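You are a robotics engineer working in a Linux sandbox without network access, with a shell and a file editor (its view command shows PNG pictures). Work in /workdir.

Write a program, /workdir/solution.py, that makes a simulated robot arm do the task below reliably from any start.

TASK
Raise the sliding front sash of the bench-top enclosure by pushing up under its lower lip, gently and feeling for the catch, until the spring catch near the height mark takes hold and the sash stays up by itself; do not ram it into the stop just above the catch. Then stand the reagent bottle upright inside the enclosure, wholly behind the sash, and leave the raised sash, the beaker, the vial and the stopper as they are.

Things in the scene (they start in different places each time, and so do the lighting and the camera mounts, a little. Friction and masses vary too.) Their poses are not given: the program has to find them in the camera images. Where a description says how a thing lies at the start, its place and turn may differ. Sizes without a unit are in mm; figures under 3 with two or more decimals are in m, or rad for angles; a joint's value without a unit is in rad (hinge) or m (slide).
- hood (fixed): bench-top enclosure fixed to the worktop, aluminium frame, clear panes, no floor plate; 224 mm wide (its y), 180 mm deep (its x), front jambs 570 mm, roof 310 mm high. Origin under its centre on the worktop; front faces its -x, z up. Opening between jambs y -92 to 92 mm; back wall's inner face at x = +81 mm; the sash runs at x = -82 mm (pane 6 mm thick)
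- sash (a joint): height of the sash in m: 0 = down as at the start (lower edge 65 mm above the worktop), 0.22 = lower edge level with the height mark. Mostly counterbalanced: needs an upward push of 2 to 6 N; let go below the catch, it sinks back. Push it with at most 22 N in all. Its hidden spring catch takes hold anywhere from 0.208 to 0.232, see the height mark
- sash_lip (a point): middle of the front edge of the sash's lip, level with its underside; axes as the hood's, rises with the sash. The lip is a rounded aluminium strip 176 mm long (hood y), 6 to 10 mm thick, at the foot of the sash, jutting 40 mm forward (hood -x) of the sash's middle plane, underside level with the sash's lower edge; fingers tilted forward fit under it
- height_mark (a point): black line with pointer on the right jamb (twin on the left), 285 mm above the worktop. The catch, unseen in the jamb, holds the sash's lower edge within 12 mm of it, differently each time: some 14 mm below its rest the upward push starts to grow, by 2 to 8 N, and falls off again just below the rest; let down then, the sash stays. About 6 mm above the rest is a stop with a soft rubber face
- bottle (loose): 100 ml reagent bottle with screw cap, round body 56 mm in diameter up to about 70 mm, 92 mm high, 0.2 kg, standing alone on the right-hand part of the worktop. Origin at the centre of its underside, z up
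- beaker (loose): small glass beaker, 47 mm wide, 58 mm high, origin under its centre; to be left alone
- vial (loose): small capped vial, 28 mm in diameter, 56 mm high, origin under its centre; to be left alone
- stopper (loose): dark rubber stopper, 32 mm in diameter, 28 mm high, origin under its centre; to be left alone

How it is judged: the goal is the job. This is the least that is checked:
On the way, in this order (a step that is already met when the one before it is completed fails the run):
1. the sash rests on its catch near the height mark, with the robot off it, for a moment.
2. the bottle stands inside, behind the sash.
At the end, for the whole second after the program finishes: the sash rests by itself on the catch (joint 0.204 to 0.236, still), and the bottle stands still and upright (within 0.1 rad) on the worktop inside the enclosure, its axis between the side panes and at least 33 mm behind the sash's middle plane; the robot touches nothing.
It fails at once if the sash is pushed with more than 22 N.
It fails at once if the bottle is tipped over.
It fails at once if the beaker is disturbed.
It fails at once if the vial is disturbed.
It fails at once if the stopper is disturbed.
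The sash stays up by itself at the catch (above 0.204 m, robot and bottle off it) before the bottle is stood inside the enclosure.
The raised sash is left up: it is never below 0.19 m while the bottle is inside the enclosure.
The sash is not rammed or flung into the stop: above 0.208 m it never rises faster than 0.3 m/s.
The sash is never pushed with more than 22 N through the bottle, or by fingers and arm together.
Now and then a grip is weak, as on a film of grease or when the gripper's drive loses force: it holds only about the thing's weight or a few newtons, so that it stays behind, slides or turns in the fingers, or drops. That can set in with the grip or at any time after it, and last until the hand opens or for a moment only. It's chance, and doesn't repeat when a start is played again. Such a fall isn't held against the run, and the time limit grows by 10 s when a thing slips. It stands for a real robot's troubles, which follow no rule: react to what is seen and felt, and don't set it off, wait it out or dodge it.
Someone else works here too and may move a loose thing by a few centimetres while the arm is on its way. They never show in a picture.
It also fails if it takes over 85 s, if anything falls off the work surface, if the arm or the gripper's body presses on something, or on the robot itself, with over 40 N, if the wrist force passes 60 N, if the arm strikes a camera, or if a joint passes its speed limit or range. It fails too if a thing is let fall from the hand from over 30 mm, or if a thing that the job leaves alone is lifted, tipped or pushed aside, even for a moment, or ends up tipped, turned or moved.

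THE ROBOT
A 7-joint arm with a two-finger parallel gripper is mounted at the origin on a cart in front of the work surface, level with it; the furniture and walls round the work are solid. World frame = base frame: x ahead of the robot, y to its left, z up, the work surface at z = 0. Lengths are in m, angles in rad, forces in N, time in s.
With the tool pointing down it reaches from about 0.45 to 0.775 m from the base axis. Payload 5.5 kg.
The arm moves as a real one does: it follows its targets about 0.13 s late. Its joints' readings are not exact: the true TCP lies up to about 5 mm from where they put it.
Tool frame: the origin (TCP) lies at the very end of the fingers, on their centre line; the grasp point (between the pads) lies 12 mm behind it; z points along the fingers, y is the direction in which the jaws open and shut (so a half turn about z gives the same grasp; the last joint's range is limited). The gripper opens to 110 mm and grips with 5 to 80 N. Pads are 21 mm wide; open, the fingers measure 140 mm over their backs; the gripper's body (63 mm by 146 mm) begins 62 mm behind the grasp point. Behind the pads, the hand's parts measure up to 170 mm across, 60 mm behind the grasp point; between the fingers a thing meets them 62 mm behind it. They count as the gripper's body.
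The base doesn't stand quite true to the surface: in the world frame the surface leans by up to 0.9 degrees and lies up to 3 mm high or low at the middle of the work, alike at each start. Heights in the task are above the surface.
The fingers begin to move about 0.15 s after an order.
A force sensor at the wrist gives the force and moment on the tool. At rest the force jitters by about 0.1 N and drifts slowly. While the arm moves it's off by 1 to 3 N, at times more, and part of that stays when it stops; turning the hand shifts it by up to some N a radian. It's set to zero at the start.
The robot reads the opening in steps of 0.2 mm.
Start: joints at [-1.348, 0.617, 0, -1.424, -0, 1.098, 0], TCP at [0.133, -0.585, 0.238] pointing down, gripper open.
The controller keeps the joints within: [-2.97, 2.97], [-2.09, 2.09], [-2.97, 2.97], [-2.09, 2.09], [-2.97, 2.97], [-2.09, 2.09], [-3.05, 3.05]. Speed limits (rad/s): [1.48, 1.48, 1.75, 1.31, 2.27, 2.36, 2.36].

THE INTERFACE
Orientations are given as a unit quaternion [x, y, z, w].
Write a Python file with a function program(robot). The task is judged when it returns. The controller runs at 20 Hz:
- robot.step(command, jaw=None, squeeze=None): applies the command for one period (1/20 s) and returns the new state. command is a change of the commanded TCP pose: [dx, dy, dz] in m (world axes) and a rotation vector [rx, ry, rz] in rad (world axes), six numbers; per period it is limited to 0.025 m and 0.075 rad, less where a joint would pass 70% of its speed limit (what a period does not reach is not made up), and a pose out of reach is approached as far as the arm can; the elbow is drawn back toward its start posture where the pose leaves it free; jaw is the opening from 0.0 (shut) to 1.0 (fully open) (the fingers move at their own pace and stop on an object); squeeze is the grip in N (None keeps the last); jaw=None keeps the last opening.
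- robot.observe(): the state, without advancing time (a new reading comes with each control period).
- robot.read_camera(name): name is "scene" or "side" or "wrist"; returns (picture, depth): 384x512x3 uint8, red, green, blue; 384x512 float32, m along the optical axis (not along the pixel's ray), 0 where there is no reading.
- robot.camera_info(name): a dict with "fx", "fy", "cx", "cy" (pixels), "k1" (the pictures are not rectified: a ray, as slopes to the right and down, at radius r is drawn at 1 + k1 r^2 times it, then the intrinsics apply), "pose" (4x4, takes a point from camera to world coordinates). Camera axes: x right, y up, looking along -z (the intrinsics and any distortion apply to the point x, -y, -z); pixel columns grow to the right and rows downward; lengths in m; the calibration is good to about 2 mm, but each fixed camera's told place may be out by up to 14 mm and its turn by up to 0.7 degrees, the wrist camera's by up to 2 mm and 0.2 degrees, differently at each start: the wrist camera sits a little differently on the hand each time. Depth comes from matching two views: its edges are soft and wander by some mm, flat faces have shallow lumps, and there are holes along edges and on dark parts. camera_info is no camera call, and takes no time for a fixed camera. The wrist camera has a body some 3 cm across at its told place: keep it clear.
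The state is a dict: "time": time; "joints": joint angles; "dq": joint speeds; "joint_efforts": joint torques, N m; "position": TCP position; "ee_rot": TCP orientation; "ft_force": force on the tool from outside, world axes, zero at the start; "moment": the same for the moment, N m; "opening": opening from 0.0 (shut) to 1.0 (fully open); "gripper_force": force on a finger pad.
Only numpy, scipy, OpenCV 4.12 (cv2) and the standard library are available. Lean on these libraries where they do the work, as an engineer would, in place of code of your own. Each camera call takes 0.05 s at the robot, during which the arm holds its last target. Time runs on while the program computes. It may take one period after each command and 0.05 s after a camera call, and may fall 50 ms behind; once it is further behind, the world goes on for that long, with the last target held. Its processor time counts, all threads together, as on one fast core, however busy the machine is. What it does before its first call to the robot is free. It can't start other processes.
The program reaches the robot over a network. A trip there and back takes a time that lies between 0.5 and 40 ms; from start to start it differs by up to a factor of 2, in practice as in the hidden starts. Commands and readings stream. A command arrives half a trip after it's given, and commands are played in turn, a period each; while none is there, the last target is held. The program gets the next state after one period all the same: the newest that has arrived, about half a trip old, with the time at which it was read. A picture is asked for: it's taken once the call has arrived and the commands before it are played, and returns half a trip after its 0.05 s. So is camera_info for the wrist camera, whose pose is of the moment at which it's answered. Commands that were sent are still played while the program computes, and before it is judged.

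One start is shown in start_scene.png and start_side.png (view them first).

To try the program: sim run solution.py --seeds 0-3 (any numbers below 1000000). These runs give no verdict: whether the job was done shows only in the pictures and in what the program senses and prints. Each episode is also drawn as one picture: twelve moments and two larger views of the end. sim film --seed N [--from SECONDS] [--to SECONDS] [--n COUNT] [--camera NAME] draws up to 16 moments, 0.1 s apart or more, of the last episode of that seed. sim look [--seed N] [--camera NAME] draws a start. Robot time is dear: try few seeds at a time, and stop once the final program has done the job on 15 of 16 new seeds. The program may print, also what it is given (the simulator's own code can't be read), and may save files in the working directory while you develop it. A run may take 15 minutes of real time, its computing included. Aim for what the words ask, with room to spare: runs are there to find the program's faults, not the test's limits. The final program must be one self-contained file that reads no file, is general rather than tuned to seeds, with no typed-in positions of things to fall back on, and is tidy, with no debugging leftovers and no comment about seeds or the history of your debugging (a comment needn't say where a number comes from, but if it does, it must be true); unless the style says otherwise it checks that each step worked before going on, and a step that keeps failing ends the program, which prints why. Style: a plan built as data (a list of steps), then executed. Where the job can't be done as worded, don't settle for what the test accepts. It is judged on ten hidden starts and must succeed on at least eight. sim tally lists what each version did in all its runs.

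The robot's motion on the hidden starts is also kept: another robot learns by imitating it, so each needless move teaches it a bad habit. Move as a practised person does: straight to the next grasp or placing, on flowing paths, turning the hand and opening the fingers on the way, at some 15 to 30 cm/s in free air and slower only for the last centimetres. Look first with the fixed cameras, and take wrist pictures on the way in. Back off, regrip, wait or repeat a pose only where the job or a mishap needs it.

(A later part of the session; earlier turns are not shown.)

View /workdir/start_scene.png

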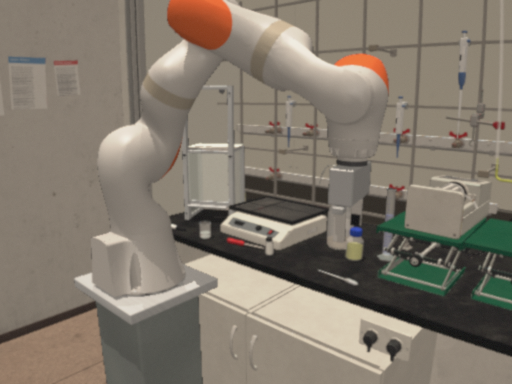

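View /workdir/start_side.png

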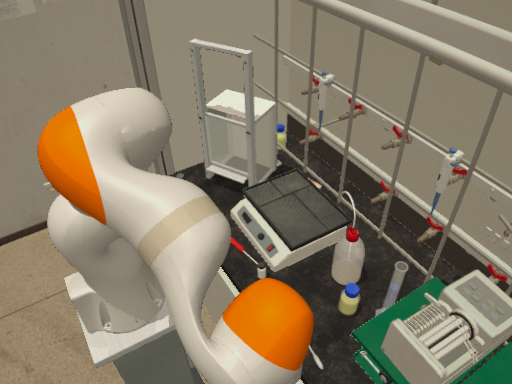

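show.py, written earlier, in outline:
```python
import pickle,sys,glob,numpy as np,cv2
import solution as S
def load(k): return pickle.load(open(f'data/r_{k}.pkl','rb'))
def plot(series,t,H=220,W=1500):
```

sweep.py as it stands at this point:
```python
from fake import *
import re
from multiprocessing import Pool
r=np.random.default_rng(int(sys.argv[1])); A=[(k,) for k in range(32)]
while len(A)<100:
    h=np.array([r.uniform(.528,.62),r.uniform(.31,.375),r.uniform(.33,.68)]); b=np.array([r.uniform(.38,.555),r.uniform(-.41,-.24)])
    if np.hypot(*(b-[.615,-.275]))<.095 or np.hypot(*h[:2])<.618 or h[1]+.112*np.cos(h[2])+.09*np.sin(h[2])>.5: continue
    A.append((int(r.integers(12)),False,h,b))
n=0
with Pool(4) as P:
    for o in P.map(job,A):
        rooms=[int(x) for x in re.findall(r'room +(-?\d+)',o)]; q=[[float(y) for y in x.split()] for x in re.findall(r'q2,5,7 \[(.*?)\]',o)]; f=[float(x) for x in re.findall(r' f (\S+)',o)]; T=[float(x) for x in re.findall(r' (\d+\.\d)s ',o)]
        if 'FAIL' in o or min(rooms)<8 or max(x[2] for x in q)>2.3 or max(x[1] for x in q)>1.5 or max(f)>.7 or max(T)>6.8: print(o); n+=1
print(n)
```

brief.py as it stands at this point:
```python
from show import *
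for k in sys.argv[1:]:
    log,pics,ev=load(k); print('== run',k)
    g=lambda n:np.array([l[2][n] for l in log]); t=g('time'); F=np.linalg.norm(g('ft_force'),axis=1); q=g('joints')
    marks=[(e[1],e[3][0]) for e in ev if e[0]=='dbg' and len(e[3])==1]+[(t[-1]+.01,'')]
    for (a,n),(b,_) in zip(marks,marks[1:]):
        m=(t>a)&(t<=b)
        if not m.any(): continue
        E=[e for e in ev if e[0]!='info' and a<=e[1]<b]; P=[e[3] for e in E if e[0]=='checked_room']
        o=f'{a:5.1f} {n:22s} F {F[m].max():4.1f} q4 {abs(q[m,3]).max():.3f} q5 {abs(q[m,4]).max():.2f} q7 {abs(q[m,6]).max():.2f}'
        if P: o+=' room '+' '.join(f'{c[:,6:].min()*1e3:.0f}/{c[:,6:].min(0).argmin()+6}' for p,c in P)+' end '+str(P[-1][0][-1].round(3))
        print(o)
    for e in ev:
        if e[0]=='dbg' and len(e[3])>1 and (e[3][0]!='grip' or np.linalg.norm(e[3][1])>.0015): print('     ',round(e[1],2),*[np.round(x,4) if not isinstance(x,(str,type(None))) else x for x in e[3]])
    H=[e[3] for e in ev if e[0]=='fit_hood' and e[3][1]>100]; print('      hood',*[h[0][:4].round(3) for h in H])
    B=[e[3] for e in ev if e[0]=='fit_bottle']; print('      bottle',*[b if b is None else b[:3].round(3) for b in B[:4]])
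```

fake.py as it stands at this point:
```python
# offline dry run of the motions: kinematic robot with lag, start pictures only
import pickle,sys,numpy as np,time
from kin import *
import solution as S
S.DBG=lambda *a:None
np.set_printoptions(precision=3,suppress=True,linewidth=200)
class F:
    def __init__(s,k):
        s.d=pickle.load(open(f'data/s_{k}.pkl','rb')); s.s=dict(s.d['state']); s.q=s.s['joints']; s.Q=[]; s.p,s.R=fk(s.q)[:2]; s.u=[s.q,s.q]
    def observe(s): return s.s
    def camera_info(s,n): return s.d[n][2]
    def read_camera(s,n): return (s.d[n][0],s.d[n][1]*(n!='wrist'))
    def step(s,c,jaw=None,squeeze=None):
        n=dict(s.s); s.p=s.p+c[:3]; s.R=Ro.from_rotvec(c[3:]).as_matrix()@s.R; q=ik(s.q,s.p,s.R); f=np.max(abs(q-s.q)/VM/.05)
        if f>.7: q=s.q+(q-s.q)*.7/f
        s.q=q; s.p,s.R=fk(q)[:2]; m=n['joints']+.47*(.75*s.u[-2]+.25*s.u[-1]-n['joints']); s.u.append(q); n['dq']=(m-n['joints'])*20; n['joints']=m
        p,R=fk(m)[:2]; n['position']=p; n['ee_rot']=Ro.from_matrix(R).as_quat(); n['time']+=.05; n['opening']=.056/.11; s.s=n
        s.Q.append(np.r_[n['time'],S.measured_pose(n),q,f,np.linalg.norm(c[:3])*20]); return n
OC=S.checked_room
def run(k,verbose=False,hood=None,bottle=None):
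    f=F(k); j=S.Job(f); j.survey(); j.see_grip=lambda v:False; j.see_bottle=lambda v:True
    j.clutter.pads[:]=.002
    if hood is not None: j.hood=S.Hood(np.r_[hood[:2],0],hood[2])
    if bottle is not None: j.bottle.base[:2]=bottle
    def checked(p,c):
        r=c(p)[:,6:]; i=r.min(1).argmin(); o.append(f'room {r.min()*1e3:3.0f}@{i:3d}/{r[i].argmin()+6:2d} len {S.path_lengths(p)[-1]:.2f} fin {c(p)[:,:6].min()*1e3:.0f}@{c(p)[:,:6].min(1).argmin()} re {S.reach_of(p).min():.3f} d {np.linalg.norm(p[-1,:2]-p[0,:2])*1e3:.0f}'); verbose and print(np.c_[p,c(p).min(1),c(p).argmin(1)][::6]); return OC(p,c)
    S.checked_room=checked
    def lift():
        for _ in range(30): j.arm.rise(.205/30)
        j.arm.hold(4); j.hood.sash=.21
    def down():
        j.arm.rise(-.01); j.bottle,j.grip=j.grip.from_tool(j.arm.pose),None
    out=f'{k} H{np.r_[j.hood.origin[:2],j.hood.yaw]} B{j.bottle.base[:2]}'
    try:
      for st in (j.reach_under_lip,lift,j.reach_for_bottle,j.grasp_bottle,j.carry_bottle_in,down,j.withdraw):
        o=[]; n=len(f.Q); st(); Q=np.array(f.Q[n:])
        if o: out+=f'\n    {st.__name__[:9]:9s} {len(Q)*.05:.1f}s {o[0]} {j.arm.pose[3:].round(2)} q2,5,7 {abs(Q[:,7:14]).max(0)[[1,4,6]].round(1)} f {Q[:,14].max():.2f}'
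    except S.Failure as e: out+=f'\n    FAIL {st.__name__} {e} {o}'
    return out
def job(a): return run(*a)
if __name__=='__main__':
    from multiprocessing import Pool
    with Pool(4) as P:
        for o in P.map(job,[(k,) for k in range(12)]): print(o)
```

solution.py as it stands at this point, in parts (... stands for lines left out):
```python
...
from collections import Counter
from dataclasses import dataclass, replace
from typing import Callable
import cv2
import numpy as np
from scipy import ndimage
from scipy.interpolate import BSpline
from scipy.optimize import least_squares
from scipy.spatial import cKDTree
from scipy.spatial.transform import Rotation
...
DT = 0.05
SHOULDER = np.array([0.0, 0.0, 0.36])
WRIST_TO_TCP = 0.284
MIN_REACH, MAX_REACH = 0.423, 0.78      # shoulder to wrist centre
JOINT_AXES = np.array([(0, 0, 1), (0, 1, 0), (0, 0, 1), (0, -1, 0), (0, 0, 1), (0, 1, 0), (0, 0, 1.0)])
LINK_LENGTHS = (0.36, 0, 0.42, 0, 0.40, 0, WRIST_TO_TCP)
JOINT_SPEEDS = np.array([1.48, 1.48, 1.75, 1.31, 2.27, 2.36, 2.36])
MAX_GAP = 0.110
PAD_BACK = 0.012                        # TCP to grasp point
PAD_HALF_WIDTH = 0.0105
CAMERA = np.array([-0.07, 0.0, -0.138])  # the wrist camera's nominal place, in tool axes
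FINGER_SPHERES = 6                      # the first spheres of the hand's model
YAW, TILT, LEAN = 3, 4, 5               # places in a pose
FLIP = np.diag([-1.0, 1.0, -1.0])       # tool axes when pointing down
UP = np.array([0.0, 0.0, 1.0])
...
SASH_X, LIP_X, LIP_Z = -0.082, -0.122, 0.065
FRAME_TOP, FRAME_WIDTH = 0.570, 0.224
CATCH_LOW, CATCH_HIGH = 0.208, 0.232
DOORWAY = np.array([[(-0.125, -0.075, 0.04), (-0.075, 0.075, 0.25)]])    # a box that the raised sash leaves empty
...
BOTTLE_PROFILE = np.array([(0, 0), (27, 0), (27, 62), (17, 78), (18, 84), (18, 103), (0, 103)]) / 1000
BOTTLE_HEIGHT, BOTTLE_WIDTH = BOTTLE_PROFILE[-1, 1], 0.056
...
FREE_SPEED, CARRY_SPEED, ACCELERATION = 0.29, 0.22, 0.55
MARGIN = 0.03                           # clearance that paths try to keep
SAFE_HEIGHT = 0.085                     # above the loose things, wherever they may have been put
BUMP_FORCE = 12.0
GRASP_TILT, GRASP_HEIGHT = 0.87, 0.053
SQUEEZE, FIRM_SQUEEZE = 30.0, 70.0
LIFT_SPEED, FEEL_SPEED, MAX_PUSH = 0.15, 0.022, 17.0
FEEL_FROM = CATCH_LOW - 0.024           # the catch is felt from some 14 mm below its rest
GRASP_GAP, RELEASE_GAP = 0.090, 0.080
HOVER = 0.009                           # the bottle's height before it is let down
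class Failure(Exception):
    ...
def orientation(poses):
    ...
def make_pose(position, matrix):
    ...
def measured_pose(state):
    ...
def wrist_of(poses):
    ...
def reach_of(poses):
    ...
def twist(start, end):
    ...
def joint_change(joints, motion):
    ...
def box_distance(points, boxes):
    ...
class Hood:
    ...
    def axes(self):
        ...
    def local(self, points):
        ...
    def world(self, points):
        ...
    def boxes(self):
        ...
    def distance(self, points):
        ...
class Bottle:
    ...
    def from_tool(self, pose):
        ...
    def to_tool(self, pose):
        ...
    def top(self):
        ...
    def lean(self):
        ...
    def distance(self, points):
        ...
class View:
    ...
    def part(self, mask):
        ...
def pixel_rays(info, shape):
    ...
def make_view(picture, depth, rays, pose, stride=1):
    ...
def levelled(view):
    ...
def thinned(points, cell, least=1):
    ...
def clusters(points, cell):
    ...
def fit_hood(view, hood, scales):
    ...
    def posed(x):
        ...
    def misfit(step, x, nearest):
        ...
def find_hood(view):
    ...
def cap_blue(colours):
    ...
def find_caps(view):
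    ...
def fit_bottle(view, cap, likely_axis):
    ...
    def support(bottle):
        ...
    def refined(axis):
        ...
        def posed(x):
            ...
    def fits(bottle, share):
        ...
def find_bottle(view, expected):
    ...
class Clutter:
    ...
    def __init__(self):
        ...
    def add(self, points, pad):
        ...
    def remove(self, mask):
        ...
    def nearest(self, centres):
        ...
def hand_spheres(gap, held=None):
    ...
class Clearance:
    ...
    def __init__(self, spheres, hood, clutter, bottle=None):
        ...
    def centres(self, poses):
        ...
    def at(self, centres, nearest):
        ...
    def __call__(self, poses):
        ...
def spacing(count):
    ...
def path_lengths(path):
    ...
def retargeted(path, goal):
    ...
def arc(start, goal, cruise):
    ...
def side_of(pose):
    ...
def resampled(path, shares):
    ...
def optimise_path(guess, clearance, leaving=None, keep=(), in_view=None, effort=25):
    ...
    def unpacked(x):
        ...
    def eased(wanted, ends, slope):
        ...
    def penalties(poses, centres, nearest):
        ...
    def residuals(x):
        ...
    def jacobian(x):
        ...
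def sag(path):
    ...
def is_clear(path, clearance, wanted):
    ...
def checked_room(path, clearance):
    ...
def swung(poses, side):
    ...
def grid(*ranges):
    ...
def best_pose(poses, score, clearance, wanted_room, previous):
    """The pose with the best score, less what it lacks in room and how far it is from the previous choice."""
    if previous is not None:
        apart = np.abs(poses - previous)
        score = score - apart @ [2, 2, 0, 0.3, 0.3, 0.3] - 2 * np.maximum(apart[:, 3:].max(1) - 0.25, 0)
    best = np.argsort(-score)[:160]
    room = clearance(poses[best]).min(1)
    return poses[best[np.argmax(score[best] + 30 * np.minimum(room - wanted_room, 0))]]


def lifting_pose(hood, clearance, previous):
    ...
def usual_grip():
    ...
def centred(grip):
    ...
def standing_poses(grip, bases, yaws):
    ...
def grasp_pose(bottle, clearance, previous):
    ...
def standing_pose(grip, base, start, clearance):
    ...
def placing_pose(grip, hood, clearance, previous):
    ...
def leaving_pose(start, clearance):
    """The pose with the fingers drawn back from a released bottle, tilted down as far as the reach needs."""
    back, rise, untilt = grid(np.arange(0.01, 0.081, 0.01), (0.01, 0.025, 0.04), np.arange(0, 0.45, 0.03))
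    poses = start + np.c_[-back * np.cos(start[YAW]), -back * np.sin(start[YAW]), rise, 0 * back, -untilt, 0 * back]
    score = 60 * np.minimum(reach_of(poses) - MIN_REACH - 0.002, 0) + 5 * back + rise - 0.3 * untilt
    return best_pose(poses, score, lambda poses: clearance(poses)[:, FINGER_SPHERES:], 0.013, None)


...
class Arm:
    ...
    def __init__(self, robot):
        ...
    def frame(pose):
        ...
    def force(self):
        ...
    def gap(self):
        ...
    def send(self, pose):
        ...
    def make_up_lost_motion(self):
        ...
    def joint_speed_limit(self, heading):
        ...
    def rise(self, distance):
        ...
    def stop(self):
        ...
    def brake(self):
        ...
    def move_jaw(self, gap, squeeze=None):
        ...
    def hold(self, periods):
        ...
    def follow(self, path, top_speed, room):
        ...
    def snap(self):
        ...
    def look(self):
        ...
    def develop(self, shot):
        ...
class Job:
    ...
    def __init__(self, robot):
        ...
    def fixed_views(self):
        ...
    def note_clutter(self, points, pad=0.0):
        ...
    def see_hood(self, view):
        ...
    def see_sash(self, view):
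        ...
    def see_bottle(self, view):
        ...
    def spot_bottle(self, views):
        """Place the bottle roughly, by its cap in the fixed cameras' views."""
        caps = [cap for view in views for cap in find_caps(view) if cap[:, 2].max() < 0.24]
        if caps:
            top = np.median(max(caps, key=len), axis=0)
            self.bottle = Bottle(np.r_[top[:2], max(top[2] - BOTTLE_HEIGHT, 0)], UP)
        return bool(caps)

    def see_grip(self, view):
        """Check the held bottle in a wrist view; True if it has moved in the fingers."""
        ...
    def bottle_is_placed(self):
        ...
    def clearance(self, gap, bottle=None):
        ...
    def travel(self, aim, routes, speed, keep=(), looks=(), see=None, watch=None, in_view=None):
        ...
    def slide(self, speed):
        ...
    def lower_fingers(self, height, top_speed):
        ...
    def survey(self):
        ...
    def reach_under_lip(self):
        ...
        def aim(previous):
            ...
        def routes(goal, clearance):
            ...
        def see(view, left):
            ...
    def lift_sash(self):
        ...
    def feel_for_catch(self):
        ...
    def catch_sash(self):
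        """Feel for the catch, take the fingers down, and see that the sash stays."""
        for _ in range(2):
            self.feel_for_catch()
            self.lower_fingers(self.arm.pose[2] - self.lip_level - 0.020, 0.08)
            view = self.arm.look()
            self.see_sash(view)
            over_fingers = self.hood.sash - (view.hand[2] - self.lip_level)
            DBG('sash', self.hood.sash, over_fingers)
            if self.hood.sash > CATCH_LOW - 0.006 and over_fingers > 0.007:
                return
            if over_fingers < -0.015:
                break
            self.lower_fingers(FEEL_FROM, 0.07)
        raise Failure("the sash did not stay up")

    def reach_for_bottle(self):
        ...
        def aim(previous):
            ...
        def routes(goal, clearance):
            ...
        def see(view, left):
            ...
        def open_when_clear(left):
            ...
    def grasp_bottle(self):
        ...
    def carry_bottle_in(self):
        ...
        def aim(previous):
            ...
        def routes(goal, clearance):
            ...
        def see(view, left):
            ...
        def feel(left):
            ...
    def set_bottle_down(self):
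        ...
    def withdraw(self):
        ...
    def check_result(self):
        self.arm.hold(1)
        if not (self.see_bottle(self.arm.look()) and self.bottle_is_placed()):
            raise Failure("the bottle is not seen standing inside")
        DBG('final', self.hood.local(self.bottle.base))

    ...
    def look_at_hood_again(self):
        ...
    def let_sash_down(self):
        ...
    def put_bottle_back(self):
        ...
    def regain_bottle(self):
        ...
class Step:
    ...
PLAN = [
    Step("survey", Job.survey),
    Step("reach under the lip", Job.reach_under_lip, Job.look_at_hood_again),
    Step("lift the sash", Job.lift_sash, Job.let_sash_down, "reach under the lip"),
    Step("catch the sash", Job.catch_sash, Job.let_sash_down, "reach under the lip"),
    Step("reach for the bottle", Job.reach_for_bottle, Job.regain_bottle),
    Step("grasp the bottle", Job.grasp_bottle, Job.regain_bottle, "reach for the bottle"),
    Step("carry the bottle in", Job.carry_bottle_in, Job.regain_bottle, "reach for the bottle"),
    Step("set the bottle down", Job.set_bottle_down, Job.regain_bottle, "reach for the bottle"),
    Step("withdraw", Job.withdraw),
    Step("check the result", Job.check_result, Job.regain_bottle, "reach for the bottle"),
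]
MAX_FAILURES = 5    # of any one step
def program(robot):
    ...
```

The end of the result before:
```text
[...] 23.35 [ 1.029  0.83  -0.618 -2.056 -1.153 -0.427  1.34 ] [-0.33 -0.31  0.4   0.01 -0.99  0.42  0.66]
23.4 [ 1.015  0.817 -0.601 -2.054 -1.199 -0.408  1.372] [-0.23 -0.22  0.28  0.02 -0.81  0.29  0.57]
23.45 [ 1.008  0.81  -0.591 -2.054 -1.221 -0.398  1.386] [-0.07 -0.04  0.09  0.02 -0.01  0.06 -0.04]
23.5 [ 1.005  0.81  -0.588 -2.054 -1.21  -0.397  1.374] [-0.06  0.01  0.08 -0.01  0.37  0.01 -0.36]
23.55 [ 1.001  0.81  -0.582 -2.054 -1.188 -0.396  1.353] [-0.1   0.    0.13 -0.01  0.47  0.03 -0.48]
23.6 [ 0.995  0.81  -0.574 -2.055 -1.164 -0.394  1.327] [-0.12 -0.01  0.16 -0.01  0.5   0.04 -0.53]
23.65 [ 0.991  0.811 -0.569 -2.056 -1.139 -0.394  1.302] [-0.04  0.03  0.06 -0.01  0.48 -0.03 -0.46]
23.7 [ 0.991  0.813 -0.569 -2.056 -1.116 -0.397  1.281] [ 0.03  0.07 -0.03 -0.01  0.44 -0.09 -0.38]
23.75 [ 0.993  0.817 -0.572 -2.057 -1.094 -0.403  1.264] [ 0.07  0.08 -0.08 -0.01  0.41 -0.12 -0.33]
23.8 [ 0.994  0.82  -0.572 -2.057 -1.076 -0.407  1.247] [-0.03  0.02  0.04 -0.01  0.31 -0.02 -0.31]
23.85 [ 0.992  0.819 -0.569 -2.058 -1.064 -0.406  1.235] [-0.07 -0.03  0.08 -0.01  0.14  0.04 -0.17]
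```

```bash
cd /workdir && cat > t6.py <<'E'
from show import *
from scipy.spatial.transform import Rotation as Ro
def frames(q):
    M,p=np.eye(3),np.zeros(3); o=[]
    for a,t,l in zip(S.JOINT_AXES,q,S.LINK_LENGTHS):
        ax=M@a; M=M@Ro.from_rotvec(a*t).as_matrix(); o.append((p,ax,M)); p=p+l*M[:,2]
    return o
if __name__=='__main__':
  for k in sys.argv[1:]:
    log,pics,ev=load(k); H=[e[3][0] for e in ev if e[0]=='fit_hood' and e[3][1]>100]
    if not H: continue
    sash=[e for e in ev if e[0]=='dbg' and e[3][0]=='sash']
    if not sash: continue
    H=H[-1]; R=[]
    tl=[e[1] for e in ev if e[0]=='dbg' and e[3][0]=='lift the sash'][0]
    for c,j,s in log:
        t=s['time']; sh=0 if t<tl else sash[-1][3][1] if t>sash[-1][1] else max(0,s['position'][2]-.04)
        hood=S.Hood(H[:3],H[3],sh); f=frames(s['joints']); w,ax,M=f[5]
        R.append([t,hood.distance(w+.059*ax)-.055,hood.distance(w-.059*ax)-.055,hood.distance(w)-.08,hood.distance(w-.03*M[:,2])-.065])
    R=np.array(R); print(k,H[:4].round(3),*[f'{R[:,i].min()*1e3:4.0f}@{R[R[:,i].argmin(),0]:.1f}' for i in range(1,5)])
    if k=='23': print(R[(R[:,0]>23)&(R[:,0]<23.6)])
E
python3 t6.py $(seq 4 23)
```

```text
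4 [0.614 0.341 0.005 0.383]  110@19.7   11@18.5   36@18.5   65@18.6
5 [0.609 0.326 0.003 0.375]   26@18.6   75@19.8   30@18.7   62@18.7
6 [0.596 0.367 0.003 0.686]  127@9.8  120@6.2  110@9.3  138@9.2
7 [0.565 0.33  0.005 0.552]  105@3.3    7@35.6   31@34.5   62@34.5
8 [0.612 0.345 0.004 0.384]  107@20.9   12@19.6   36@19.6   65@19.6
9 [0.597 0.369 0.004 0.674]   20@19.4   97@20.6   37@19.5   65@19.5
10 [0.611 0.322 0.003 0.371]   23@20.5   77@21.7   30@20.5   62@20.6
11 [0.567 0.328 0.006 0.559]   70@26.9   12@29.9   31@29.9   62@22.2
12 [0.62  0.362 0.006 0.455]  101@19.5   10@18.4   32@18.3   63@18.4
13 [0.545 0.322 0.005 0.477]   52@17.2   31@20.6   26@12.7   45@17.2
14 [0.607 0.365 0.006 0.416]   21@19.6   76@20.9   29@19.6   61@19.7
15 [0.584 0.375 0.005 0.635]  101@11.4   11@19.6   33@19.6   63@19.6
16 [0.589 0.331 0.005 0.403]   95@16.1   10@19.3   34@19.2   64@19.2
17 [ 0.536  0.333 -0.001  0.361]    8@19.7   15@3.8   20@19.6   41@3.5
18 [0.58  0.368 0.006 0.404]   16@20.5   72@4.3   34@20.5   64@20.5
19 [0.622 0.33  0.005 0.628]  108@11.6   12@19.9   37@19.9   66@19.9
20 [0.545 0.321 0.005 0.486]   53@17.6    3@24.7    9@24.7   44@24.7
21 [0.534 0.335 0.004 0.362]   -7@19.0   35@4.5   15@24.6   40@18.9
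22 [0.54  0.33  0.007 0.383]    1@19.4   37@24.7   14@24.7   45@19.3
23 [0.543 0.327 0.005 0.584]   51@13.2   -7@23.4   10@23.4   29@30.8
[[23.05    0.0961  0.0001  0.0203  0.0512]
 [23.1     0.0941 -0.0019  0.0182  0.0493]
 [23.15    0.0924 -0.0036  0.0163  0.0476]
 [23.2     0.0911 -0.0049  0.0147  0.0462]
 [23.25    0.0906 -0.0055  0.014   0.0455]
 [23.3     0.0895 -0.0063  0.0127  0.0444]
 [23.35    0.0885 -0.0069  0.0114  0.0435]
 [23.4     0.0881 -0.0071  0.0107  0.043 ]
 [23.45    0.0878 -0.0072  0.0102  0.0427]
 [23.5     0.0877 -0.0072  0.0103  0.0427]
 [23.55    0.0878 -0.0071  0.0106  0.0429]]
```

```bash
cd /workdir && python3 - <<'E'
s=open('base.py').read()
s=s.replace("""    best = np.argsort(-score)[:160]
""","""    best = np.argsort(-score)[:200]
""")
a=s.index('    back, rise, untilt = grid'); b=s.index('    poses = start + np.c_[-back')
s=s[:a]+"    back, rise, untilt = grid(np.arange(0.01, 0.081, 0.01), (0.008, 0.03), np.arange(0, 0.3, 0.03))\n"+s[b:]
s=s.replace("lambda poses: clearance(poses)[:, FINGER_SPHERES:], 0.013, None)","lambda poses: clearance(poses)[:, FINGER_SPHERES:], 0.016, None)")
open('base.py','w').write(s)
s=open('fake.py').read()
s=s.replace("import solution as S","import solution as S\nfrom t6 import frames")
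s=s.replace("""        if o: out+=f""","""        if o:
            f6=[frames(q)[5] for q in Q[:,7:14]]; W=np.array([a[0] for a in f6]); A=np.array([a[1] for a in f6]); o[0]+=f' bulge {(j.hood.distance(W-.059*A).min()-.05)*1e3:.0f} {(j.hood.distance(W+.059*A).min()-.05)*1e3:.0f}'
        if o: out+=f""")
open('fake.py','w').write(s)
s=open('sweep.py').read()
s=s.replace("        if 'FAIL'","        b=[int(x) for x in re.findall(r'bulge (-?\\d+)',o)]; BB.append(min(b))\n        if min(b)<8 or 'FAIL'").replace("n=0\n","n=0;BB=[]\n")+"print(sorted(BB))\n"
open('sweep.py','w').write(s)
E
cat base.py job.py > solution.py; export OMP_NUM_THREADS=1;  python3 sweep.py 1 
```

```text
11 H[0.532 0.338 0.355] B[ 0.526 -0.364]
    reach_und 5.8s room  23@119/26 len 1.28 fin 3@119 re 0.423 d 971 bulge 33 74 [0.36 0.67 0.28] q2,5,7 [1.1 0.8 2. ] f 0.60
    reach_for 4.5s room  20@119/21 len 0.90 fin 2@0 re 0.423 d 718 bulge 76 62 [0.29 0.87 0.  ] q2,5,7 [1.1 1.1 2.3] f 0.62
    carry_bot 6.3s room  14@113/ 8 len 1.25 fin 19@104 re 0.422 d 697 bulge 63 -3 [0.36 0.87 0.  ] q2,5,7 [1.1 1.9 2.3] f 0.60
    withdraw  0.8s room  15@ 39/24 len 0.06 fin 10@3 re 0.425 d 40 bulge 50 47 [0.36 0.66 0.  ] q2,5,7 [0.9 0.4 0.1] f 0.33
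14 H[0.562 0.374 0.419] B[ 0.429 -0.25 ]
    reach_und 4.9s room  28@119/ 7 len 1.10 fin 3@119 re 0.423 d 1006 bulge 68 112 [0.42 0.64 0.07] q2,5,7 [1.  0.5 0.9] f 0.61
    reach_for 4.1s room  20@119/21 len 0.83 fin 6@0 re 0.423 d 619 bulge 108 97 [0.57 0.87 0.  ] q2,5,7 [1.1 0.8 2.4] f 0.61
    carry_bot 5.2s room  14@114/11 len 1.01 fin 18@105 re 0.422 d 628 bulge 104 20 [0.42 0.87 0.  ] q2,5,7 [1.3 0.8 2.4] f 0.48
    withdraw  0.9s room  17@  9/12 len 0.09 fin 10@2 re 0.430 d 80 bulge 106 22 [0.42 0.63 0.  ] q2,5,7 [1.2 1.  1. ] f 0.48
21 H[0.529 0.322 0.367] B[ 0.491 -0.38 ]
    reach_und 5.9s room  19@ 79/25 len 1.27 fin 4@119 re 0.423 d 954 bulge 26 71 [0.37 0.75 0.42] q2,5,7 [1.2 0.8 2. ] f 0.60
    reach_for 4.4s room  12@ 46/25 len 0.90 fin -4@0 re 0.422 d 723 bulge 24 57 [-1.31  0.87  0.  ] q2,5,7 [1.3 0.7 1.7] f 0.55
    carry_bot 5.8s room  11@ 52/25 len 1.06 fin 15@105 re 0.422 d 714 bulge 6 36 [0.37 0.87 0.  ] q2,5,7 [1.3 0.3 1.9] f 0.44
    withdraw  0.4s room  12@ 39/25 len 0.02 fin 10@12 re 0.426 d 10 bulge 4 93 [0.37 0.81 0.  ] q2,5,7 [1.2 0.3 1.2] f 0.33
6 H[0.567 0.317 0.552] B[ 0.447 -0.287]
    reach_und 5.5s room  21@119/ 7 len 1.19 fin 4@119 re 0.423 d 939 bulge 73 90 [0.55 0.75 0.63] q2,5,7 [1.4 0.3 1.4] f 0.61
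    reach_for 3.7s room   5@  0/22 len 0.81 fin -11@0 re 0.423 d 596 bulge 81 80 [-1.82  0.87  0.  ] q2,5,7 [1.3 0.3 1.7] f 0.59
    carry_bot 4.8s room  13@113/ 8 len 0.90 fin 14@103 re 0.422 d 620 bulge 19 62 [0.55 0.87 0.  ] q2,5,7 [1.3 0.5 1.9] f 0.40
    withdraw  0.9s room  16@ 39/23 len 0.08 fin 10@2 re 0.426 d 60 bulge 20 95 [0.55 0.6  0.  ] q2,5,7 [1.2 0.9 1. ] f 0.53
6 H[0.53  0.342 0.67 ] B[ 0.43  -0.283]
    reach_und 5.6s room  14@119/26 len 1.22 fin 3@119 re 0.423 d 938 bulge 43 67 [0.67 0.64 0.7 ] q2,5,7 [1.3 0.3 1.4] f 0.62
    reach_for 3.6s room  14@  0/26 len 0.82 fin -10@0 re 0.423 d 603 bulge 47 35 [-1.88  0.87  0.  ] q2,5,7 [1.3 0.4 1.8] f 0.42
    carry_bot 7.5s room  13@114/11 len 1.45 fin 14@106 re 0.422 d 637 bulge 47 50 [0.67 0.87 0.  ] q2,5,7 [1.3 1.9 1.8] f 0.58
    withdraw  0.4s room  17@ 35/12 len 0.02 fin 10@12 re 0.425 d 10 bulge 63 46 [0.67 0.81 0.  ] q2,5,7 [0.9 0.1 0.2] f 0.18
6 H[0.541 0.357 0.427] B[ 0.403 -0.402]
    reach_und 5.8s room  22@ 87/11 len 1.26 fin 3@119 re 0.423 d 983 bulge 58 92 [0.43 0.67 0.28] q2,5,7 [1.1 0.6 1.8] f 0.60
    reach_for 3.8s room  20@ 19/11 len 0.90 fin 2@0 re 0.423 d 767 bulge 67 77 [-1.68  0.87  0.  ] q2,5,7 [1.3 0.5 1.5] f 0.51
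    carry_bot 5.4s room   7@  1/27 len 1.05 fin 21@105 re 0.422 d 777 bulge 17 60 [0.43 0.87 0.  ] q2,5,7 [1.3 0.4 1.8] f 0.37
    withdraw  0.9s room  16@ 39/23 len 0.08 fin 10@2 re 0.428 d 60 bulge 17 97 [0.43 0.6  0.  ] q2,5,7 [1.2 0.6 1.2] f 0.60
0 H[0.536 0.324 0.475] B[ 0.461 -0.26 ]
    reach_und 5.8s room  21@119/ 7 len 1.23 fin 4@119 re 0.423 d 945 bulge 50 63 [0.48 0.75 0.56] q2,5,7 [1.3 0.4 1.6] f 0.61
    reach_for 5.1s room  20@119/21 len 0.89 fin -9@0 re 0.423 d 576 bulge 64 69 [0.44 0.87 0.  ] q2,5,7 [1.2 0.6 1.9] f 0.61
    carry_bot 6.4s room   7@101/16 len 1.07 fin 9@102 re 0.422 d 583 bulge 96 16 [0.48 0.87 0.  ] q2,5,7 [1.3 0.4 1.9] f 0.36
    withdraw  0.4s room  17@ 21/ 9 len 0.02 fin 10@12 re 0.424 d 10 bulge 87 16 [0.48 0.81 0.  ] q2,5,7 [1.1 0.5 0.8] f 0.28
6 H[0.557 0.311 0.619] B[ 0.391 -0.394]
    reach_und 5.4s room  14@119/26 len 1.18 fin 3@119 re 0.423 d 923 bulge 49 77 [0.62 0.64 0.7 ] q2,5,7 [1.3 0.3 1.3] f 0.61
    reach_for 3.7s room   9@  4/11 len 0.85 fin -10@0 re 0.423 d 691 bulge 51 66 [-1.69  0.87  0.  ] q2,5,7 [1.3 0.4 1.5] f 0.50
    carry_bot 6.1s room   7@  1/27 len 1.08 fin 10@102 re 0.422 d 729 bulge 22 50 [0.62 0.87 0.  ] q2,5,7 [1.3 0.5 1.9] f 0.37
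    withdraw  0.8s room  15@ 39/24 len 0.06 fin 10@3 re 0.428 d 40 bulge 18 84 [0.62 0.66 0.  ] q2,5,7 [1.1 0.7 0.8] f 0.36
3 H[0.578 0.324 0.603] B[ 0.429 -0.255]
    reach_und 4.7s room  14@119/14 len 1.12 fin 5@119 re 0.423 d 901 bulge 130 101 [ 0.6   0.53 -0.14] q2,5,7 [0.9 0.2 0.8] f 0.59
    FAIL reach_for_bottle there is no clear path in reach ['room  -2@115/17 len 0.73 fin 5@0 re 0.423 d 507']
6 H[0.567 0.318 0.668] B[ 0.501 -0.268]
    reach_und 4.8s room  10@119/14 len 1.11 fin 5@119 re 0.422 d 901 bulge 128 85 [ 0.67  0.5  -0.21] q2,5,7 [0.9 0.2 0.9] f 0.50
    reach_for 3.1s room   6@  0/ 8 len 0.66 fin 5@0 re 0.423 d 513 bulge 126 90 [0.41 0.87 0.  ] q2,5,7 [1.3 0.2 1.6] f 0.55
    carry_bot 4.5s room  14@113/11 len 0.86 fin 22@102 re 0.423 d 581 bulge 107 18 [0.67 0.87 0.  ] q2,5,7 [1.3 0.3 1.6] f 0.41
    withdraw  0.9s room  16@ 39/23 len 0.08 fin 10@2 re 0.431 d 60 bulge 94 19 [0.67 0.6  0.  ] q2,5,7 [1.2 0.6 1.1] f 0.56
6 H[0.543 0.328 0.477] B[ 0.463 -0.274]
    reach_und 5.8s room  20@119/26 len 1.23 fin 3@119 re 0.423 d 950 bulge 60 71 [0.48 0.7  0.49] q2,5,7 [1.2 0.4 1.5] f 0.61
    reach_for 4.5s room  20@  0/26 len 0.89 fin -5@0 re 0.423 d 593 bulge 80 77 [0.42 0.87 0.  ] q2,5,7 [1.1 1.1 2.5] f 0.62
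    carry_bot 5.9s room  11@112/11 len 1.05 fin 10@105 re 0.421 d 599 bulge 105 18 [0.48 0.87 0.  ] q2,5,7 [1.4 1.  2.5] f 0.41
    withdraw  0.6s room  17@ 34/ 8 len 0.04 fin 10@6 re 0.426 d 20 bulge 90 15 [0.48 0.75 0.  ] q2,5,7 [1.2 0.6 1. ] f 0.36
3 H[0.53  0.329 0.603] B[ 0.384 -0.382]
    reach_und 5.6s room  19@119/26 len 1.22 fin 4@119 re 0.423 d 933 bulge 35 73 [0.6 0.7 0.7] q2,5,7 [1.3 0.5 1.6] f 0.62
    reach_for 3.6s room  19@  0/26 len 0.81 fin -12@0 re 0.423 d 697 bulge 39 47 [-1.68  0.87  0.  ] q2,5,7 [1.3 0.5 1.6] f 0.53
    carry_bot 7.9s room  12@113/11 len 1.50 fin 12@107 re 0.421 d 737 bulge 38 40 [0.6  0.87 0.  ] q2,5,7 [1.3 2.1 1.6] f 0.55
    withdraw  0.4s room  12@ 39/25 len 0.02 fin 10@12 re 0.426 d 10 bulge 54 35 [0.6  0.81 0.  ] q2,5,7 [0.9 0.  0.2] f 0.18
12
[4, 9, 11, 11, 12, 12, 13, 14, 14, 16, 16, 16, 16, 16, 16, 16, 16, 16, 17, 17, 17, 17, 17, 17, 18, 18, 18, 18, 18, 18, 18, 19, 19, 19, 19, 20, 20, 20, 20, 20, 20, 20, 20, 20, 20, 20, 21, 21, 21, 21, 21, 22, 22, 22, 22, 23, 23, 23, 23, 23, 24, 24, 25, 26, 26, 26, 27, 28, 33, 35, 35, 43, 50, 53, 56, 60, 64, 66, 68, 70, 81, 83, 85, 87, 88, 90, 92, 94, 97, 97, 98, 99, 99, 102, 104, 106, 106, 106, 107, 130]
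```

```bash
cd /workdir && python3 - <<'E'
s=open('job.py').read()
s=s.replace("self.lip_level - 0.020, 0.08)","self.lip_level - 0.024, 0.08)")
s=s.replace('''            top = np.median(max(caps, key=len), axis=0)
            self.bottle = Bottle(np.r_[top[:2], max(top[2] - BOTTLE_HEIGHT, 0)], UP)
''','''            top = np.median(max(caps, key=len), axis=0)
            if top[2] > 0.6 * BOTTLE_HEIGHT:
                self.bottle = Bottle(np.r_[top[:2], max(top[2] - BOTTLE_HEIGHT, 0)], UP)
            else:       # lying down
                self.bottle = Bottle(top - [BOTTLE_HEIGHT, 0, 0], np.array([1.0, 0, 0]))
''')
s=s.replace('''        if not (self.see_bottle(self.arm.look()) and self.bottle_is_placed()):
''','''        seen = self.see_bottle(self.arm.look()) or self.spot_bottle(self.fixed_views())
        if not (seen and self.bottle_is_placed()):
''')
open('job.py','w').write(s)
E
cat base.py job.py > solution.py; sim run dev.py --seeds 22-27; python3 brief.py 24 25 26 27 28 29 | grep -v " grip "
```

```text
seed 22: ran (27.49 s, 0.85 s of it while the program computed)
  peaks (forces smoothed over 0.04 s; joint_speed as a share of its limit): {'wrist_N': 19.11, 'joint_speed': 0.66}
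  printed:
    carry the bottle in: the bottle is slipping in the fingers
    Done: the sash is on its catch and the bottle stands inside.
    saved 27
seed 23: ran (15.95 s, 3.52 s of it while the program computed)
  peaks (forces smoothed over 0.04 s; joint_speed as a share of its limit): {'wrist_N': 13.5, 'joint_speed': 0.56}; upsets: ['bottle was moved 27 mm at 2.0 s']
  printed:
    reach for the bottle: there is no clear path in reach
    reach for the bottle: there is no clear path in reach
    reach for the bottle: there is no clear path in reach
    reach for the bottle: there is no clear path in reach
    reach for the bottle: there is no clear path in reach
    Giving up: 'reach for the bottle' keeps failing.
    saved 25
seed 24: stopped at 5.72 s: the arm or the gripper's body pressed on something with over 40 N (gripper body/arm wrist3 on sash_c4) (5.72 s, 0.34 s of it while the program computed)
  peaks (forces smoothed over 0.04 s; joint_speed as a share of its limit): {'wrist_N': 53.38, 'joint_speed': 0.57}; upsets: ['bottle was moved 35 mm at 1.7 s']
  printed:
    saved 24
seed 25: ran (25.68 s, 0.88 s of it while the program computed)
  peaks (forces smoothed over 0.04 s; joint_speed as a share of its limit): {'wrist_N': 13.51, 'joint_speed': 0.55}
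  printed:
    Done: the sash is on its catch and the bottle stands inside.
    saved 26
seed 26: ran (23.6 s, 0.72 s of it while the program computed)
  peaks (forces smoothed over 0.04 s; joint_speed as a share of its limit): {'wrist_N': 14.29, 'joint_speed': 0.53}
  printed:
    Done: the sash is on its catch and the bottle stands inside.
    saved 28
seed 27: ran (23.67 s, 0.62 s of it while the program computed)
  peaks (forces smoothed over 0.04 s; joint_speed as a share of its limit): {'wrist_N': 13.09, 'joint_speed': 0.56}; upsets: ['bottle was moved 32 mm at 1.9 s']
  printed:
    Done: the sash is on its catch and the bottle stands inside.
    saved 29
seed 22 drawn, picture: /workdir/pics/film_64_22.png
seed 23 drawn, picture: /workdir/pics/film_64_23.png
seed 24 drawn, picture: /workdir/pics/film_64_24.png
seed 25 drawn, picture: /workdir/pics/film_64_25.png
seed 26 drawn, picture: /workdir/pics/film_64_26.png
seed 27 drawn, picture: /workdir/pics/film_64_27.png
6 run
== run 24
  0.0 reach under the lip    F 90.7 q4 2.059 q5 0.49 q7 1.68 room 20/7 23/11 end [0.483 0.295 0.032 0.159 0.724 0.28 ]
      hood [ 0.557  0.309 -0.     0.521] [ 0.599  0.288 -0.     0.159]
      bottle [ 0.426 -0.366 -0.004]
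== run 25
  0.0 reach under the lip    F  5.1 q4 2.056 q5 0.40 q7 0.70 room 27/26 31/6 31/6 end [0.485 0.354 0.038 0.383 0.696 0.   ]
  5.7 lift the sash          F 10.3 q4 2.051 q5 0.19 q7 0.68
  7.6 catch the sash         F 14.4 q4 2.029 q5 0.20 q7 0.56
  9.8 reach for the bottle   F  1.9 q4 2.028 q5 0.19 q7 0.56
 11.0 reach for the bottle*  F  1.9 q4 2.028 q5 0.19 q7 0.56
 11.4 reach for the bottle   F  1.8 q4 2.028 q5 0.19 q7 0.56
 12.2 reach for the bottle*  F  1.9 q4 2.028 q5 0.19 q7 0.56
 12.3 reach for the bottle   F  1.8 q4 2.028 q5 0.19 q7 0.56
 12.9 reach for the bottle*  F  1.8 q4 2.028 q5 0.19 q7 0.56
 12.9 reach for the bottle   F  1.8 q4 2.028 q5 0.19 q7 0.56
 13.8 reach for the bottle*  F  1.7 q4 2.028 q5 0.19 q7 0.56
 13.9 reach for the bottle   F  1.8 q4 2.028 q5 0.19 q7 0.56
      7.58 touch 0.0106
      9.38 catch 0.198 0.2132 7.8099 5.665
      9.82 sash 0.2119 0.0166
      9.82 FAIL there is no clear path in reach
      11.42 FAIL there is no clear path in reach
      12.3 FAIL there is no clear path in reach
      12.93 FAIL there is no clear path in reach
      13.87 FAIL there is no clear path in reach
      hood [0.594 0.348 0.001 0.392] [0.611 0.349 0.004 0.358] [0.609 0.35  0.006 0.383]
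      bottle [ 0.559 -0.223  0.001]
== run 26
  0.0 reach under the lip    F  4.3 q4 2.064 q5 0.38 q7 1.15 room 20/26 16/26 16/26 end [0.463 0.32  0.028 0.483 0.528 0.07 ]
  6.6 lift the sash          F  9.9 q4 2.052 q5 0.39 q7 0.77
  8.5 catch the sash         F 13.4 q4 2.020 q5 0.36 q7 0.55
 11.6 reach for the bottle   F  3.1 q4 2.058 q5 0.37 q7 1.76 room 0/22 20/21 20/21 20/21 end [ 0.499 -0.332  0.041  0.301  0.87   0.   ]
 16.2 grasp the bottle       F  2.0 q4 1.801 q5 0.23 q7 1.78
 16.5 carry the bottle in    F  5.4 q4 2.060 q5 0.46 q7 1.78 room 14/11 15/11 14/11 16/11 end [0.584 0.322 0.058 0.468 0.87  0.   ]
 22.1 set the bottle down    F 13.7 q4 1.938 q5 0.46 q7 0.96
 23.2 withdraw               F  2.0 q4 2.037 q5 0.43 q7 0.55 room 17/11 end [ 0.513  0.286  0.079  0.468  0.6   -0.   ]
 24.1 check the result       F  0.7 q4 2.039 q5 0.42 q7 0.42
      8.53 touch 0.0131
      11.18 catch 0.2178 0.2346 7.7885 4.4585
      11.63 sash 0.232 0.0157
      22.94 down -0.0091 [-2.545  -0.9513  7.1807]
      24.19 final [-0.0173  0.0013  0.0014]
      hood [0.595 0.33  0.001 0.459] [0.588 0.329 0.002 0.475] [0.587 0.329 0.003 0.483] [0.585 0.324 0.002 0.478] [0.589 0.324 0.003 0.479] [0.59  0.325 0.004 0.468]
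      bottle [ 0.5   -0.328 -0.002] [ 0.498 -0.337 -0.002] [ 0.495 -0.336 -0.004] [ 0.494 -0.335 -0.005]
== run 27
  0.0 reach under the lip    F  4.5 q4 2.059 q5 0.77 q7 1.84 room 21/7 21/7 21/7 end [0.42  0.308 0.033 0.584 0.724 0.7  ]
  6.1 lift the sash          F  9.0 q4 2.043 q5 0.83 q7 1.84
  8.0 catch the sash         F 13.0 q4 2.041 q5 0.90 q7 1.50
 10.8 reach for the bottle   F  4.7 q4 2.059 q5 0.90 q7 2.03 room 19/19 18/19 18/19 18/19 end [ 0.436 -0.306  0.04  -1.745  0.87   0.   ]
 14.7 grasp the bottle       F  3.2 q4 1.827 q5 0.34 q7 2.06
 15.0 carry the bottle in    F  3.7 q4 1.867 q5 0.40 q7 2.06 room 11/8 end [0.536 0.325 0.055 0.584 0.87  0.   ]
 15.7 carry the bottle in*   F 21.5 q4 1.871 q5 0.45 q7 2.13 room 25/19 end [ 0.436 -0.31   0.046 -1.745  0.871  0.   ]
 17.4 reach for the bottle   F  0.9 q4 1.825 q5 0.45 q7 2.14 room 18/21 end [ 0.434 -0.307  0.042 -1.751  0.87   0.   ]
 17.9 grasp the bottle       F  2.0 q4 1.830 q5 0.46 q7 2.15
 18.2 carry the bottle in    F  5.5 q4 2.061 q5 1.28 q7 2.76 room 11/8 10/8 15/8 end [0.537 0.323 0.059 0.584 0.87  0.   ]
 24.4 set the bottle down    F 20.8 q4 2.053 q5 0.49 q7 1.47
 25.6 withdraw               F  1.6 q4 2.045 q5 0.58 q7 1.19 room 17/17 end [ 0.528  0.317  0.057  0.579  0.78  -0.   ]
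 26.1 check the result       F  0.9 q4 2.044 q5 0.59 q7 1.12
      8.04 touch 0.0131
      10.39 catch 0.2126 0.2272 8.1198 4.7035
      10.84 sash 0.2291 0.0196
      15.47 FAIL the bottle is slipping in the fingers
      16.95 down -0.0068 [ 0.6867  1.424  13.5273]
      25.27 down -0.0095 [-4.3489 -2.75   12.1118]
      26.12 final [-0.0189 -0.0013 -0.0005]
      hood [0.536 0.322 0.002 0.572] [ 0.542  0.328 -0.     0.568] [0.541 0.329 0.001 0.584] [0.543 0.327 0.003 0.577] [0.543 0.327 0.005 0.584]
      bottle [ 0.443 -0.291 -0.003] [ 0.442 -0.293 -0.005] [ 0.442 -0.294 -0.004] [ 0.442 -0.295 -0.005]
== run 28
  0.0 reach under the lip    F  4.7 q4 2.060 q5 0.41 q7 0.65 room 15/26 15/26 15/26 end [ 0.486  0.28   0.028  0.596  0.528 -0.14 ]
  6.0 lift the sash          F 10.7 q4 2.053 q5 0.05 q7 0.33
  8.0 catch the sash         F 14.4 q4 2.019 q5 0.20 q7 0.39
 10.7 reach for the bottle   F  5.0 q4 2.058 q5 0.29 q7 1.62 room 15/8 20/21 20/21 20/21 end [ 0.518 -0.37   0.04   0.368  0.87   0.   ]
 14.7 grasp the bottle       F  1.1 q4 1.626 q5 0.07 q7 1.66
 15.0 carry the bottle in    F  4.9 q4 2.061 q5 0.34 q7 1.68 room 14/11 15/11 14/11 14/11 end [0.59  0.32  0.058 0.592 0.87  0.   ]
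 20.2 set the bottle down    F 14.9 q4 1.921 q5 0.33 q7 0.99
 21.3 withdraw               F  2.1 q4 2.038 q5 0.20 q7 0.60 room 17/11 end [ 0.523  0.276  0.079  0.592  0.63  -0.   ]
 22.2 check the result       F  1.5 q4 2.039 q5 0.20 q7 0.44
      7.98 touch 0.0155
      10.28 catch 0.209 0.2264 8.0144 4.3802
      10.73 sash 0.2228 0.0142
      20.98 down -0.0087 [-3.175  -1.6537  5.8081]
      22.23 final [-0.0171 -0.0004  0.0018]
      hood [ 0.591  0.329 -0.     0.599] [0.592 0.325 0.002 0.599] [0.594 0.323 0.003 0.596] [0.593 0.323 0.002 0.59 ] [0.595 0.324 0.002 0.598] [0.596 0.324 0.003 0.592]
      bottle [ 0.515 -0.365 -0.002] [ 0.512 -0.37  -0.004] [ 0.511 -0.369 -0.005] [ 0.511 -0.367  0.015]
== run 29
  0.0 reach under the lip    F  4.5 q4 2.060 q5 0.48 q7 1.05 room 20/26 24/26 24/26 end [0.508 0.28  0.031 0.466 0.584 0.   ]
  6.5 lift the sash          F  9.1 q4 2.058 q5 0.55 q7 0.70
  8.4 catch the sash         F 12.7 q4 2.029 q5 0.47 q7 0.49
 10.4 reach for the bottle   F  5.1 q4 2.058 q5 0.33 q7 1.55 room 20/21 20/21 20/21 20/21 end [ 0.533 -0.36   0.041  0.295  0.87   0.   ]
 14.6 grasp the bottle       F  2.4 q4 1.673 q5 0.06 q7 1.59
 14.9 carry the bottle in    F  4.8 q4 2.062 q5 0.44 q7 1.60 room 14/11 15/11 14/11 14/11 end [0.607 0.326 0.059 0.454 0.87  0.   ]
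 20.2 set the bottle down    F 11.0 q4 1.875 q5 0.44 q7 0.80
 21.3 withdraw               F  3.3 q4 2.040 q5 0.28 q7 0.42 room 17/11 end [ 0.534  0.291  0.08   0.454  0.72  -0.   ]
 22.2 check the result       F  1.9 q4 2.043 q5 0.27 q7 0.27
      8.38 touch 0.0107
      9.97 catch 0.1958 0.2117 6.3931 5.5961
      10.43 sash 0.2084 0.0146
      21.03 down -0.0095 [-2.5685 -1.0935  4.8684]
      22.28 final [-0.018   0.0004  0.0007]
      hood [0.608 0.325 0.001 0.455] [0.608 0.333 0.001 0.455] [0.61  0.331 0.003 0.466] [0.61  0.328 0.002 0.451] [0.612 0.33  0.003 0.461] [0.613 0.329 0.005 0.454]
      bottle [ 0.526 -0.361 -0.002] [ 0.523 -0.365 -0.004] [ 0.522 -0.364 -0.005] [ 0.521 -0.361  0.016]
```

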